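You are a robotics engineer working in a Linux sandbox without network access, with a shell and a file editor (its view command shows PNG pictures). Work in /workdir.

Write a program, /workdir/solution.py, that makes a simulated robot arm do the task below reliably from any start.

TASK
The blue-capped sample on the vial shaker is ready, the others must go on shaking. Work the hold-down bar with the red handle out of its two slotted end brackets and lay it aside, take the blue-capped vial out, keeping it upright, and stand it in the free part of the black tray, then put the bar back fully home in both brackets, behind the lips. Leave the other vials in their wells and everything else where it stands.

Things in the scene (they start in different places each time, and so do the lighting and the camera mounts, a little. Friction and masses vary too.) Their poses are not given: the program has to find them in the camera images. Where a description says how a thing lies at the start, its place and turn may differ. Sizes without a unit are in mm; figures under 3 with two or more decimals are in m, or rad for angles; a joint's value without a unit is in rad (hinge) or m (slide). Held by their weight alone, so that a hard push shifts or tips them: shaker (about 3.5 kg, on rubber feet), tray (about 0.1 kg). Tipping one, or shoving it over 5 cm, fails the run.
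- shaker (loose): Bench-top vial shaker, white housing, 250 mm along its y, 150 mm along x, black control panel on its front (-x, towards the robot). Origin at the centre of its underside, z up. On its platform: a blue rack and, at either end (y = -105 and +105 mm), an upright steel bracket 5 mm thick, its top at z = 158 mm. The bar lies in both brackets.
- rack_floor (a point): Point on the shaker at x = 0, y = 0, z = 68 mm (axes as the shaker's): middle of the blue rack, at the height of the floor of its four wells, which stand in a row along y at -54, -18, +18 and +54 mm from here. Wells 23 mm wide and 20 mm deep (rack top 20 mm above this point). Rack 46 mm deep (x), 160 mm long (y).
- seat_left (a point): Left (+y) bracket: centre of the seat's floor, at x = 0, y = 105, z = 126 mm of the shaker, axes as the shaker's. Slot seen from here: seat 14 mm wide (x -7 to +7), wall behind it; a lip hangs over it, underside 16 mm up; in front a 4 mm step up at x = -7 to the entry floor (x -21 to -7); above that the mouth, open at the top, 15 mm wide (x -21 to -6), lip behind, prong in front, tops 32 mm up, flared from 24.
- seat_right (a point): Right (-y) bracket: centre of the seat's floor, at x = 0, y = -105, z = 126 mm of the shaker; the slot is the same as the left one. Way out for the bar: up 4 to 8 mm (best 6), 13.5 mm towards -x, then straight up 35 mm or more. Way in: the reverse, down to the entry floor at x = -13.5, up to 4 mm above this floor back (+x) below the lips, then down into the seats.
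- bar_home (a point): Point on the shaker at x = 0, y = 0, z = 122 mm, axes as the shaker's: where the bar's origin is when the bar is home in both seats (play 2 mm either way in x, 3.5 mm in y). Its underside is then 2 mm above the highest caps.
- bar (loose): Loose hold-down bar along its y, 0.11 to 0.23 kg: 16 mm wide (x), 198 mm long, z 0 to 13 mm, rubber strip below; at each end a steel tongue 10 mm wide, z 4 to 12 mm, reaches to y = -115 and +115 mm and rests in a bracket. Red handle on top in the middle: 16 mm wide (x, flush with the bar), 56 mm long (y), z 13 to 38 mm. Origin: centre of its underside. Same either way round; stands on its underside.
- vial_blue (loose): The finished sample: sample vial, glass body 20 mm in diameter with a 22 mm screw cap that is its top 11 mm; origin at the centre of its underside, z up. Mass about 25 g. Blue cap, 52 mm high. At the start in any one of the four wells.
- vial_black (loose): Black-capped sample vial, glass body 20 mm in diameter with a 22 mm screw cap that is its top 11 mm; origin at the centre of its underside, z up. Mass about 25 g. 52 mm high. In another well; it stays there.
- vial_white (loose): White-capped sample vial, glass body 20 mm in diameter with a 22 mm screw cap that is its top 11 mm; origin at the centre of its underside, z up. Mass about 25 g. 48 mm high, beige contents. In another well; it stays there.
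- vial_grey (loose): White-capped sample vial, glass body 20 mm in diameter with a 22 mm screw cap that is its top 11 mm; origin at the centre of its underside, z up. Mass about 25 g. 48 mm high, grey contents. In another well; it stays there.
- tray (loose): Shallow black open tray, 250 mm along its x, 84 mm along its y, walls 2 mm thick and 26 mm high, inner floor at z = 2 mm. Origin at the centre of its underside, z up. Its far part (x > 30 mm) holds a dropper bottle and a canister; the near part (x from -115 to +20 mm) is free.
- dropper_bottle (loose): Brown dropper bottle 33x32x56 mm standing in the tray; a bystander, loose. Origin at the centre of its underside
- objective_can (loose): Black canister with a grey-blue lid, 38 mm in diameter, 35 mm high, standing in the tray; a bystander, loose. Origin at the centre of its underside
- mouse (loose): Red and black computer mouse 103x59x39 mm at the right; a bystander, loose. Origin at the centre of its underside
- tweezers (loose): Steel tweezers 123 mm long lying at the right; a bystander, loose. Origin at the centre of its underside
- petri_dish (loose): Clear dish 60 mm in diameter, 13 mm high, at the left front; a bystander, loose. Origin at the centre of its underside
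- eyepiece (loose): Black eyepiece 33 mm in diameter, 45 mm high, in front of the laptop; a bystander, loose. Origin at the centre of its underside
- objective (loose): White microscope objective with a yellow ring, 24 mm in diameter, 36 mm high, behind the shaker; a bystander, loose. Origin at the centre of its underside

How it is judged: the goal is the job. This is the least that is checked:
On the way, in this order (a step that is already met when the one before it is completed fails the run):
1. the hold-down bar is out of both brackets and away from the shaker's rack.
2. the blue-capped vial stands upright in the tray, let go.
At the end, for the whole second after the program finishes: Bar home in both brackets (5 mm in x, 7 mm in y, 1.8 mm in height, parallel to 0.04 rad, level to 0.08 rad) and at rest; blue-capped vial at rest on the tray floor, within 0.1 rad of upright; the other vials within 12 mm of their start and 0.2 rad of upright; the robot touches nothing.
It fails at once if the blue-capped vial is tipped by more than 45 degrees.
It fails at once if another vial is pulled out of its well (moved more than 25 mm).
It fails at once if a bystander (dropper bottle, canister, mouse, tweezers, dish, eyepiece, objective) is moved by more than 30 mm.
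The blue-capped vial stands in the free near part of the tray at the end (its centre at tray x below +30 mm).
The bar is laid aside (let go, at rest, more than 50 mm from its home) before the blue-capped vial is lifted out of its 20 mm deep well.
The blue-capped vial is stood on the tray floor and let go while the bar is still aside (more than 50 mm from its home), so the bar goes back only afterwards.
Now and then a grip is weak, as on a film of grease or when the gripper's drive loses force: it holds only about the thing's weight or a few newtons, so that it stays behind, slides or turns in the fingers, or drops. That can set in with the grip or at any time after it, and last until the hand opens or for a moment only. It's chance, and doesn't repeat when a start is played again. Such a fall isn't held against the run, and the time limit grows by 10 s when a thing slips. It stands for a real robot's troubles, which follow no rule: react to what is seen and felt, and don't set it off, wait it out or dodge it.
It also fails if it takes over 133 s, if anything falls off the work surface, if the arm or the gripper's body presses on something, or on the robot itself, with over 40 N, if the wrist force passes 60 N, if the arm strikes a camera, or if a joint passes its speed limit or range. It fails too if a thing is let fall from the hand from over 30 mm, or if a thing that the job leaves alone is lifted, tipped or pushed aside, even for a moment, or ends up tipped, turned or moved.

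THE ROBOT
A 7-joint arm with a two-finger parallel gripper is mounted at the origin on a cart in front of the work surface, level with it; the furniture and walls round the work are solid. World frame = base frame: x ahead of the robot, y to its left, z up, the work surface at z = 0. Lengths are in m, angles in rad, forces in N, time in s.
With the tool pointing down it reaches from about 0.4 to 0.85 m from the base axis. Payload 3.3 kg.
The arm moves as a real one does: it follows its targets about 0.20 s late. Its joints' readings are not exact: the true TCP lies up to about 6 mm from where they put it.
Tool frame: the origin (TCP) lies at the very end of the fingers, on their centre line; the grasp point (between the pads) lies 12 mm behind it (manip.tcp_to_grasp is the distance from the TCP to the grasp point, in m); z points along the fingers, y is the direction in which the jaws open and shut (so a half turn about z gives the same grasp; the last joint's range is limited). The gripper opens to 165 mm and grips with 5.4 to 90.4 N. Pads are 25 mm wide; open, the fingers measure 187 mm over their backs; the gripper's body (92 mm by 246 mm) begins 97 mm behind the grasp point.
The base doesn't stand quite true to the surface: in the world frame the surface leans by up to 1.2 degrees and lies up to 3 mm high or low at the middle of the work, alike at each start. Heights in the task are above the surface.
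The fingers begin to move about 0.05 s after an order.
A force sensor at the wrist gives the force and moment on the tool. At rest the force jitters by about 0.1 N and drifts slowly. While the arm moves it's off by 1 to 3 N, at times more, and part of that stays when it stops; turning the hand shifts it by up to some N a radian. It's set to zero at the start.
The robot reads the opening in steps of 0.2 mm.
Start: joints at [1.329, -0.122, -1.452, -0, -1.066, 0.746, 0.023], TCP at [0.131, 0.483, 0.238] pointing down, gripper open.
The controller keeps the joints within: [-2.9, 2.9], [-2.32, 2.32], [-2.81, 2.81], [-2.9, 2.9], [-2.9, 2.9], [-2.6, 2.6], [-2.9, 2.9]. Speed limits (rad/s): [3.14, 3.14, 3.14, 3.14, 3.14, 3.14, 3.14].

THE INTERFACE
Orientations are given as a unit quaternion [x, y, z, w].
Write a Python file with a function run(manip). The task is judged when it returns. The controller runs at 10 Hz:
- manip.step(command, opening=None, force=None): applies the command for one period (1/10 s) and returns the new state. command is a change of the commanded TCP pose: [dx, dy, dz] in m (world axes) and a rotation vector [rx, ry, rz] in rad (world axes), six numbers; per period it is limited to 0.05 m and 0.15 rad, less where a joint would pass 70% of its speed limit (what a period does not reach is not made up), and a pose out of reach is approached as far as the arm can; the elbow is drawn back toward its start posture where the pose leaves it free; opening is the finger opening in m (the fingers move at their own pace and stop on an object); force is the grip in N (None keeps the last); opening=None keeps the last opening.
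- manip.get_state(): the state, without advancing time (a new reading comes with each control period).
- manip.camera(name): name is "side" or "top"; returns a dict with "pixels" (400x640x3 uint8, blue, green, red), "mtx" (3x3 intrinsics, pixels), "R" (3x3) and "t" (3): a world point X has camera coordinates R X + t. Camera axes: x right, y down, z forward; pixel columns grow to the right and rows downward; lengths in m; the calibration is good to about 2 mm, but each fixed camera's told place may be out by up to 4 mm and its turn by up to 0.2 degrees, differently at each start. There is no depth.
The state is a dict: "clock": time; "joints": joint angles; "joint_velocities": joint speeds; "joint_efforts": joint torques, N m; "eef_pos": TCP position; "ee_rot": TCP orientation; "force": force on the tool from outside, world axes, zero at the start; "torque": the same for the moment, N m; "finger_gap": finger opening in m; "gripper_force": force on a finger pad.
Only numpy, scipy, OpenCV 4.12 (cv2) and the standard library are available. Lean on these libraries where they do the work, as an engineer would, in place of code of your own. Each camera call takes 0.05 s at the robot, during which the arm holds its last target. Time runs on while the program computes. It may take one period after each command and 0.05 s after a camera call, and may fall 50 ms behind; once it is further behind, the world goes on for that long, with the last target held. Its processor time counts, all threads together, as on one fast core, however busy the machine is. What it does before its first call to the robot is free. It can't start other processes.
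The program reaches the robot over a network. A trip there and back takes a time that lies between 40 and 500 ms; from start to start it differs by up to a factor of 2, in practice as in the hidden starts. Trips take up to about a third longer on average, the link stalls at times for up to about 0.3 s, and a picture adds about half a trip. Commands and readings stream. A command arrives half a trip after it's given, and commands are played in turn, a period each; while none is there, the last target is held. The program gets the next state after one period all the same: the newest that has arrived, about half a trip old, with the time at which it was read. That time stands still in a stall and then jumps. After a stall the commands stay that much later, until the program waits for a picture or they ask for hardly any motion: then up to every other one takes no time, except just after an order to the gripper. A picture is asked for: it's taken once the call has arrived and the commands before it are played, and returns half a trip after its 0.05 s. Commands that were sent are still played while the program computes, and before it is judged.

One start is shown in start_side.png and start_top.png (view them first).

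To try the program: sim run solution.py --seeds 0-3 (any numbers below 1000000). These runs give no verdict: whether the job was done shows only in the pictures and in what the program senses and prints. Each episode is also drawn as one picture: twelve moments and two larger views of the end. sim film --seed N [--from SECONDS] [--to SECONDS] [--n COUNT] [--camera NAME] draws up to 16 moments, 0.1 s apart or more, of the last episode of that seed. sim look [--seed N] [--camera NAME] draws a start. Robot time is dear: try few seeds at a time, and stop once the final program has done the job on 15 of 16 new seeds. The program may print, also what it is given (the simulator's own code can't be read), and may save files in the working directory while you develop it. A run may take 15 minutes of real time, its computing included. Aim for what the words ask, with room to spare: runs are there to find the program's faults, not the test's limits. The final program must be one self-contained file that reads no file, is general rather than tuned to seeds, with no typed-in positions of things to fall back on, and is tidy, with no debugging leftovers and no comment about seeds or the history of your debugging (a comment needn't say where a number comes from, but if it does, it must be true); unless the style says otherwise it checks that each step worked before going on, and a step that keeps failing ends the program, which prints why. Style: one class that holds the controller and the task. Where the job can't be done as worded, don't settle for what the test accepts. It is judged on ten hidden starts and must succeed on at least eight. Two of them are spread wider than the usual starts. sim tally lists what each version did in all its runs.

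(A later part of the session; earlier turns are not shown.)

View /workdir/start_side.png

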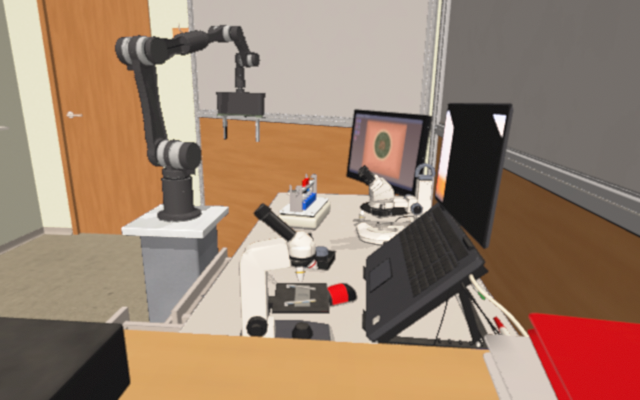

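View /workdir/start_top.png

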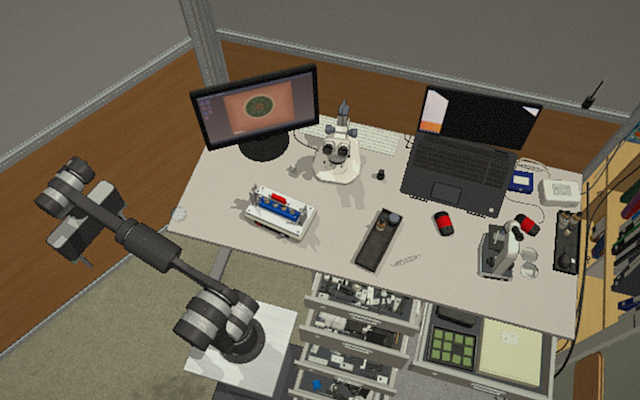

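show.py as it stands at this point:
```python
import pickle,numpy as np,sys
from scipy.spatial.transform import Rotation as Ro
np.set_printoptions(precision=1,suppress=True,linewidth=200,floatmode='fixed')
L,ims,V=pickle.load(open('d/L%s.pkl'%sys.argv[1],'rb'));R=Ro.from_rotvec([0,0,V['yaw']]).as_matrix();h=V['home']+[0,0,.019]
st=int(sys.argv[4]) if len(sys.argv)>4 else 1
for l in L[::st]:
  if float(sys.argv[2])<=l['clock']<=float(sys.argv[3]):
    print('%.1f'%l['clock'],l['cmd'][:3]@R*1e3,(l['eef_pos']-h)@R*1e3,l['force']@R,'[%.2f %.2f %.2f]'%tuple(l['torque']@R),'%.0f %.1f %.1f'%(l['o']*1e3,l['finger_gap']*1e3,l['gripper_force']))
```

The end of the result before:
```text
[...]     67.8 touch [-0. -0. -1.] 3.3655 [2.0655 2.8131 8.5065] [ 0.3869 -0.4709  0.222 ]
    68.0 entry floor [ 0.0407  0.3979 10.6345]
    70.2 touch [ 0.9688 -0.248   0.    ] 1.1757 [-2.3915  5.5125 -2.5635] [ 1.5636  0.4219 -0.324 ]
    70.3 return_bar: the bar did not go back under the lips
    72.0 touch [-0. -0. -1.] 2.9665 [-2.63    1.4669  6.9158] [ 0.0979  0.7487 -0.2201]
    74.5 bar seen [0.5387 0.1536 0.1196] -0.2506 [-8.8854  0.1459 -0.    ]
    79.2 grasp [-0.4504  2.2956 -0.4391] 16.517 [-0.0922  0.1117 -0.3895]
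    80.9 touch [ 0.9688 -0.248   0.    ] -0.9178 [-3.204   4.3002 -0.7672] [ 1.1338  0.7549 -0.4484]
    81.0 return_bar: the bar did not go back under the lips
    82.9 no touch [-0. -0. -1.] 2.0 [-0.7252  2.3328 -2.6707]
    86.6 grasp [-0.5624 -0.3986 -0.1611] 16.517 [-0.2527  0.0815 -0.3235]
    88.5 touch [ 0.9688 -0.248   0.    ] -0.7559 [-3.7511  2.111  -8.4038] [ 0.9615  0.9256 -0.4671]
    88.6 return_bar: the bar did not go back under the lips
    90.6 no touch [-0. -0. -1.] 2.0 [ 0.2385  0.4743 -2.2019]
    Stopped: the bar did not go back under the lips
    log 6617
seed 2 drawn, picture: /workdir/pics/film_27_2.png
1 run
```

```bash
cd /workdir; cat > pics.py <<'E'
import pickle,sys,cv2,numpy as np
R=[]
for a in sys.argv[1:]:
    n,k=a.split(':');L,ims,V=pickle.load(open('d/L%s.pkl'%n,'rb'));c=ims[int(k)][2]
    R.append(cv2.resize(c['pixels'][160:290,220:420],None,fx=4.5,fy=4.5,interpolation=cv2.INTER_CUBIC))
if len(R)%2:R.append(R[0]*0)
cv2.imwrite('a.png',np.vstack([np.hstack(R[i:i+2]) for i in range(0,len(R),2)]))
E
python3 pics.py 3302:1 8841:2 7802:3 7802:4 6617:3 6617:1; python3 show.py 6617 61 71 3; python3 show.py 3302 28 32 2;sim tally
```

View /workdir/a.png

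```text
61.1 [0.0 0.0 0.0] [-13.7  -0.4  44.7] [ 0.3 -0.2 -2.5] [0.01 0.01 0.00] 0 15.9 30.0
61.5 [0.0 0.0 0.0] [-13.6  -0.1  43.1] [ 0.3 -0.1 -1.9] [0.02 0.03 -0.00] 0 15.9 30.0
61.8 [0.0 0.0 0.0] [-13.5   0.0  42.9] [ 0.0 -0.2 -2.1] [0.02 0.03 -0.00] 0 15.9 30.0
62.0 [ 0.0  0.0 -1.2] [-13.4   0.2  42.9] [ 0.1 -0.1 -2.1] [0.00 0.01 0.00] 0 15.9 30.0
62.4 [ 0.0  0.0 -0.6] [-13.2   0.2  42.8] [ 0.2  0.2 -2.0] [0.01 0.03 -0.01] 0 15.9 30.0
62.6 [ 0.0  0.0 -0.6] [-13.5   0.1  40.9] [-0.4 -0.2 -2.1] [0.02 0.02 0.01] 0 15.9 30.0
63.0 [ 0.0  0.0 -0.9] [-13.8  -0.1  38.7] [ 0.1  0.4 -2.3] [0.01 0.02 -0.01] 0 15.9 30.0
63.3 [ 0.0  0.0 -0.7] [-14.0  -0.2  36.8] [-0.1  0.1 -2.1] [0.00 0.04 -0.01] 0 15.9 30.0
63.5 [ 0.0  0.0 -0.8] [-13.7  -0.1  34.9] [ 0.6 -0.2 -2.0] [0.01 0.04 0.00] 0 15.9 30.0
63.9 [ 0.0  0.0 -0.5] [-13.5   0.0  33.0] [ 0.1 -0.0 -2.3] [0.01 0.04 0.01] 0 15.9 30.0
64.2 [ 0.0  0.0 -0.7] [-13.5   0.0  30.9] [-0.1 -0.1 -2.2] [0.01 0.01 -0.00] 0 15.9 30.0
64.5 [ 0.0  0.0 -0.7] [-13.5   0.0  29.1] [ 0.2 -0.1 -2.2] [0.01 0.03 -0.01] 0 15.9 30.0
64.8 [ 0.0  0.0 -0.7] [-13.5   0.0  27.0] [ 0.1 -0.3 -1.5] [0.04 0.03 0.02] 0 15.9 30.0
65.0 [ 0.0  0.0 -0.6] [-13.1   0.2  25.3] [ 0.4 -0.2 -1.9] [-0.04 -0.05 0.01] 0 15.9 30.0
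65.3 [0.0 0.0 0.0] [-12.8   0.4  23.3] [-0.2  0.3 -1.6] [-0.06 -0.07 0.02] 0 15.9 30.0
65.7 [0.0 0.0 0.0] [-12.9   0.3  22.2] [ 0.7  0.3 -0.9] [-0.05 -0.21 0.10] 0 15.9 30.0
65.9 [ 0.0  0.0 -4.0] [-13.0   0.3  22.0] [ 1.0  0.3 -0.9] [-0.02 -0.32 0.14] 0 15.9 30.0
66.2 [0.0 0.0 0.0] [-13.1   0.2  21.2] [ 1.8  0.2 -0.4] [-0.08 -0.49 0.19] 0 15.9 15.0
66.5 [0.0 0.0 0.0] [-13.2   0.6  15.2] [1.5 2.9 0.7] [0.39 -0.35 0.14] 0 15.9 15.0
66.8 [0.0 0.0 0.0] [-13.3   0.6  14.1] [1.7 3.4 0.7] [0.52 -0.43 0.17] 0 15.9 15.0
67.1 [ 0.0  0.0 -1.2] [-13.3   0.6  14.0] [1.8 3.6 0.9] [0.51 -0.49 0.20] 0 15.9 15.0
67.5 [ 0.0  0.0 -0.1] [-13.5   0.5  12.9] [2.1 3.6 0.8] [0.61 -0.57 0.24] 0 15.9 15.0
67.8 [ 0.0  0.0 -0.5] [-13.6   0.4  10.7] [2.0 3.2 4.6] [0.52 -0.47 0.23] 0 15.9 15.0
68.0 [0.0 0.0 2.0] [-13.6   0.3  10.3] [1.1 2.2 9.6] [0.34 -0.23 0.23] 0 15.9 15.0
68.3 [0.0 0.0 0.0] [-13.6   0.1   9.5] [ 1.1  0.8 11.9] [0.35 -0.12 0.33] 0 15.9 30.0
68.7 [0.0 0.0 0.0] [-13.6   0.1   9.7] [ 3.0  2.7 -0.1] [0.74 -0.70 0.31] 0 15.9 30.0
69.0 [0.0 0.0 0.0] [-13.8  -0.1  10.8] [ 4.4  2.5 -5.5] [1.05 -0.94 0.39] 0 15.9 30.0
69.2 [0.0 0.0 0.0] [-13.9  -0.2  11.6] [ 4.0  2.2 -6.6] [0.98 -0.89 0.36] 0 15.9 30.0
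69.5 [1.2 0.0 0.0] [-13.9  -0.3  11.8] [ 3.6  1.7 -6.3] [0.87 -0.91 0.36] 0 15.9 30.0
69.8 [0.1 0.0 0.0] [-13.4  -0.5  12.8] [ 2.5  1.4 -6.4] [0.80 -0.62 0.29] 0 15.9 30.0
70.1 [0.3 0.0 0.0] [-12.3  -0.6  12.5] [-2.6  3.3 -5.0] [1.10 0.58 -0.19] 0 15.9 30.0
70.5 [0.0 0.0 0.0] [-12.1  -0.6  12.2] [-4.9  4.6 -3.8] [1.32 1.15 -0.44] 0 15.9 30.0
70.7 [0.0 0.0 0.0] [-11.8  -0.7  12.3] [-3.1  2.7 -3.0] [0.74 0.84 -0.21] 0 15.9 15.0
28.2 [0.0 0.0 0.0] [-13.5  -0.2  54.7] [-0.0 -0.1 -1.9] [-0.01 0.02 -0.00] 0 15.9 30.0
28.4 [-1.2 -5.0  0.0] [-13.5  -0.2  54.8] [ 0.2 -0.2 -1.7] [-0.02 -0.00 -0.01] 0 15.9 30.0
28.6 [ -5.2 -21.0   0.0] [-13.5  -0.2  54.8] [ 0.1 -0.2 -1.7] [-0.01 0.02 0.00] 0 15.9 30.0
28.8 [ -7.3 -29.9   0.0] [-13.5  -0.2  54.8] [ 0.1 -0.2 -1.8] [-0.01 0.00 -0.00] 0 15.9 30.0
29.0 [ -7.8 -31.7   0.0] [-13.0  -2.2  56.7] [-0.1  1.6 -1.0] [0.10 0.05 -0.01] 0 15.9 30.0
29.2 [ -6.5 -26.4   0.0] [-17.6 -22.3  56.6] [ 0.2  1.8 -1.2] [0.13 -0.01 -0.01] 0 15.9 30.0
29.4 [ -3.4 -13.9   0.0] [-29.0 -72.6  57.2] [ 1.4  0.9 -1.3] [0.05 -0.00 0.00] 19 15.9 30.0
29.6 [ 0.0  0.0 -4.6] [ -44.0 -133.1   57.6] [ 0.9  1.0 -1.6] [-0.00 -0.06 -0.00] 19 15.9 30.0
29.7 [  0.0   0.0 -18.3] [ -53.7 -170.9   57.6] [ 1.8 -1.2 -0.7] [-0.06 -0.03 -0.01] 0 15.9 30.0
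30.0 [  0.0   0.0 -24.1] [ -69.5 -236.4   57.8] [ 2.0 -2.5  1.0] [-0.13 -0.02 -0.02] 0 18.9 0.0
30.2 [  0.0   0.0 -22.2] [ -73.8 -252.2   56.1] [ 2.3 -1.6  1.2] [-0.10 -0.03 -0.01] 0 16.9 0.0
30.4 [  0.0   0.0 -12.4] [ -75.9 -256.3   30.8] [ 3.1 -0.9 -0.5] [-0.05 -0.10 0.00] 0 0.4 0.0
30.6 [0.0 0.0 0.0] [ -75.9 -254.7   -6.6] [ 2.9 -0.5  0.7] [0.00 -0.06 -0.01] 0 0.4 0.0
30.7 [0.0 0.0 0.0] [ -75.9 -254.7  -35.2] [ 2.6 -0.5  1.0] [-0.02 -0.07 0.02] 0 0.4 0.0
31.0 [0.0 0.0 0.0] [ -76.5 -255.0  -89.8] [ 1.8 -0.3 -1.1] [-0.03 -0.06 0.00] 0 0.4 0.0
31.2 [0.0 0.0 0.0] [ -76.4 -255.7 -104.2] [ 2.0 -1.0  5.8] [0.08 0.10 0.01] 0 0.4 3.8
31.4 [0.0 0.0 0.0] [ -76.2 -255.7 -104.8] [-1.4 -0.8 15.0] [0.22 0.80 0.06] 0 0.4 7.5
31.6 [0.0 0.0 0.0] [ -76.2 -255.7 -104.9] [-2.1 -1.0 17.5] [0.24 1.01 0.07] 0 0.4 8.7
31.8 [-0.1 -0.3 -3.1] [ -76.2 -255.7 -104.9] [-2.5 -1.2 18.4] [0.24 1.14 0.07] 0 0.4 9.1
version 1, probe.py: 12 runs, on seeds 0-11; peak wrist force 0 N, highest fall 0 mm, largest shift of a thing to be left alone 1 mm
version 2, e1.py: 1 runs, on seeds 0; peak wrist force 16 N, highest fall 0 mm, largest shift of a thing to be left alone 1 mm
version 3, dev.py: 2 runs, on seeds 0-1; peak wrist force 29 N, highest fall 0 mm, largest shift of a thing to be left alone 1 mm
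version 4, dev.py: 8 runs, on seeds 2-9; peak wrist force 22 N, highest fall 0 mm, largest shift of a thing to be left alone 1 mm
version 5, i1.py: 1 runs, on seeds 4; peak wrist force 50 N, highest fall 152 mm, largest shift of a thing to be left alone 1 mm
version 6, i2.py: 1 runs, on seeds 5; peak wrist force 23 N, highest fall 142 mm, largest shift of a thing to be left alone 1 mm
version 7, i3.py: 1 runs, on seeds 8; peak wrist force 27 N, highest fall 96 mm, largest shift of a thing to be left alone 7 mm
version 8, i4.py: 1 runs, on seeds 2; peak wrist force 21 N, highest fall 0 mm, largest shift of a thing to be left alone 1 mm
The program as it stands hasn't run.
```

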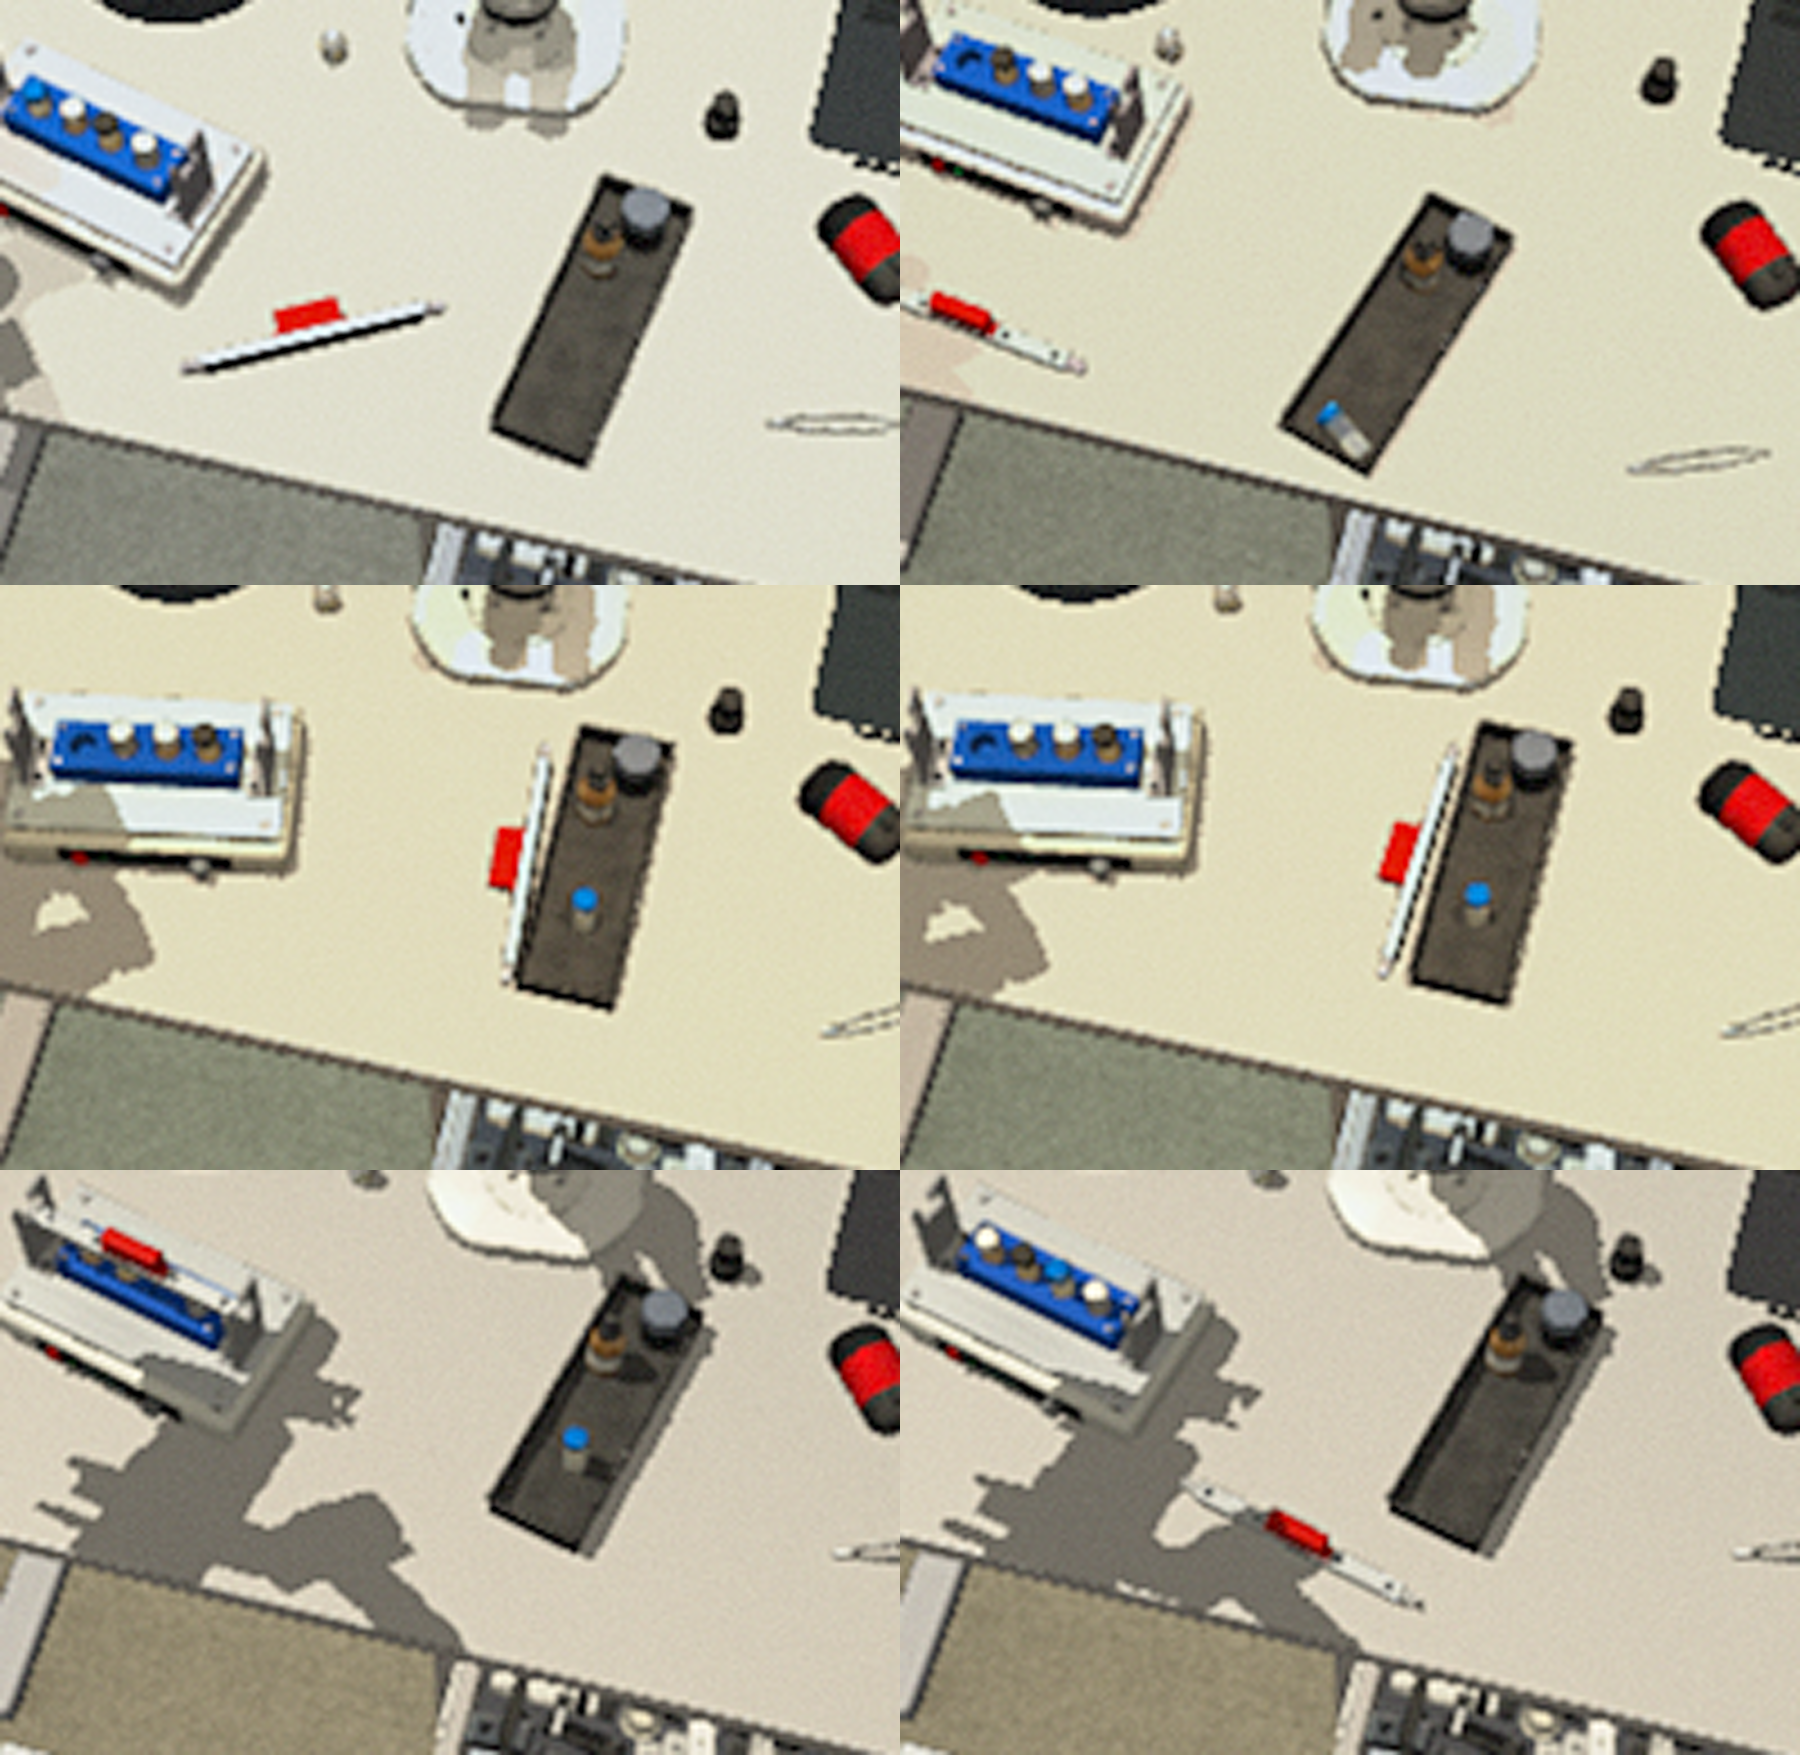

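```bash
cd /workdir; cat > t2.py <<'E'
import pickle,glob,numpy as np,solution as S
T=S.VialTask.__new__(S.VialTask);p=np.linspace(-.004,.004,5)
for f in sorted(glob.glob('d/L*')):
    L,ims,V=pickle.load(open(f,'rb'));vars(T).update(V)
    for n,t,c in ims[1:]:
        v=dict(c,pixels=c['pixels'].astype(np.float32))
        C=np.array([T.rectify(v,T.shaker,T.yaw,p,y+p,.118).mean((0,1)) for y in S.WELLS_Y]);b=C[((C[:,0]-C[:,2])/(C[:,0]+C[:,2]+60)).argmax()]
        rack=T.rectify(v,T.shaker,T.yaw,np.array([-.019,-.017]),np.linspace(-.05,.05,20),.088).mean((0,1))
        if b[0]-b[2]>40: print(f,'%.0f'%t,b.round(),'g/b %.2f'%((b[1]-b[2])/(b[0]-b[2])),rack.round(),'%.2f'%((rack[1]-rack[2])/(rack[0]-rack[2])),[len(q) for q in T.blobs(v,'blue',8,120)])
E
python3 t2.py
```

```text
d/L0546.pkl 39 [206. 115.  -3.] g/b 0.57 [176.  85.  21.] 0.42 [9, 14, 13, 12, 76]
d/L0546.pkl 48 [208. 116.  -3.] g/b 0.56 [176.  86.  22.] 0.41 [10, 9, 10, 9, 9, 76]
d/L1675.pkl 42 [195. 111.  -2.] g/b 0.57 [194.  89.  20.] 0.40 [14, 21, 76]
d/L2611.pkl 39 [221. 125.  -2.] g/b 0.57 [185.  94.  32.] 0.40 [77]
d/L2786.pkl 38 [181. 110.  -2.] g/b 0.61 [178.  92.  21.] 0.45 [10, 9, 76]
d/L3181.pkl 41 [196. 113.   2.] g/b 0.57 [181.  89.  20.] 0.42 [12, 23, 18, 19, 77]
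d/L3302.pkl 36 [223. 131.   2.] g/b 0.59 [217. 110.  21.] 0.45 [35, 10, 17, 23, 13, 82]
d/L3302.pkl 45 [223. 130.   1.] g/b 0.58 [216. 109.  23.] 0.45 [35, 12, 17, 17, 10, 81]
d/L6617.pkl 37 [206. 119.  -0.] g/b 0.58 [198.  99.  37.] 0.39 [18, 10, 17, 15, 8, 35, 16, 10, 74]
d/L7802.pkl 38 [212. 129.   3.] g/b 0.60 [189.  98.  28.] 0.44 [26, 8, 27, 9, 76]
d/L7802.pkl 55 [193. 110.  46.] g/b 0.43 [95. 77. 65.] 0.38 [29, 102, 28, 27, 13, 76]
d/L7802.pkl 66 [184. 103.  42.] g/b 0.43 [189.  99.  28.] 0.44 [24, 28, 29, 11, 76]
d/L7802.pkl 77 [183. 103.  42.] g/b 0.43 [188.  98.  27.] 0.44 [24, 27, 27, 9, 77]
d/L8220.pkl 42 [196. 109.  25.] g/b 0.49 [169.  85.  46.] 0.32 [19, 74]
d/L8841.pkl 36 [209. 126.  11.] g/b 0.58 [207. 103.  24.] 0.43 [20, 23, 78]
d/L8841.pkl 51 [198.  94.  23.] g/b 0.40 [207. 103.  26.] 0.43 [17, 22, 20, 8, 77]
d/L8841.pkl 60 [197.  93.  24.] g/b 0.40 [207. 103.  26.] 0.42 [21, 22, 20, 76]
```

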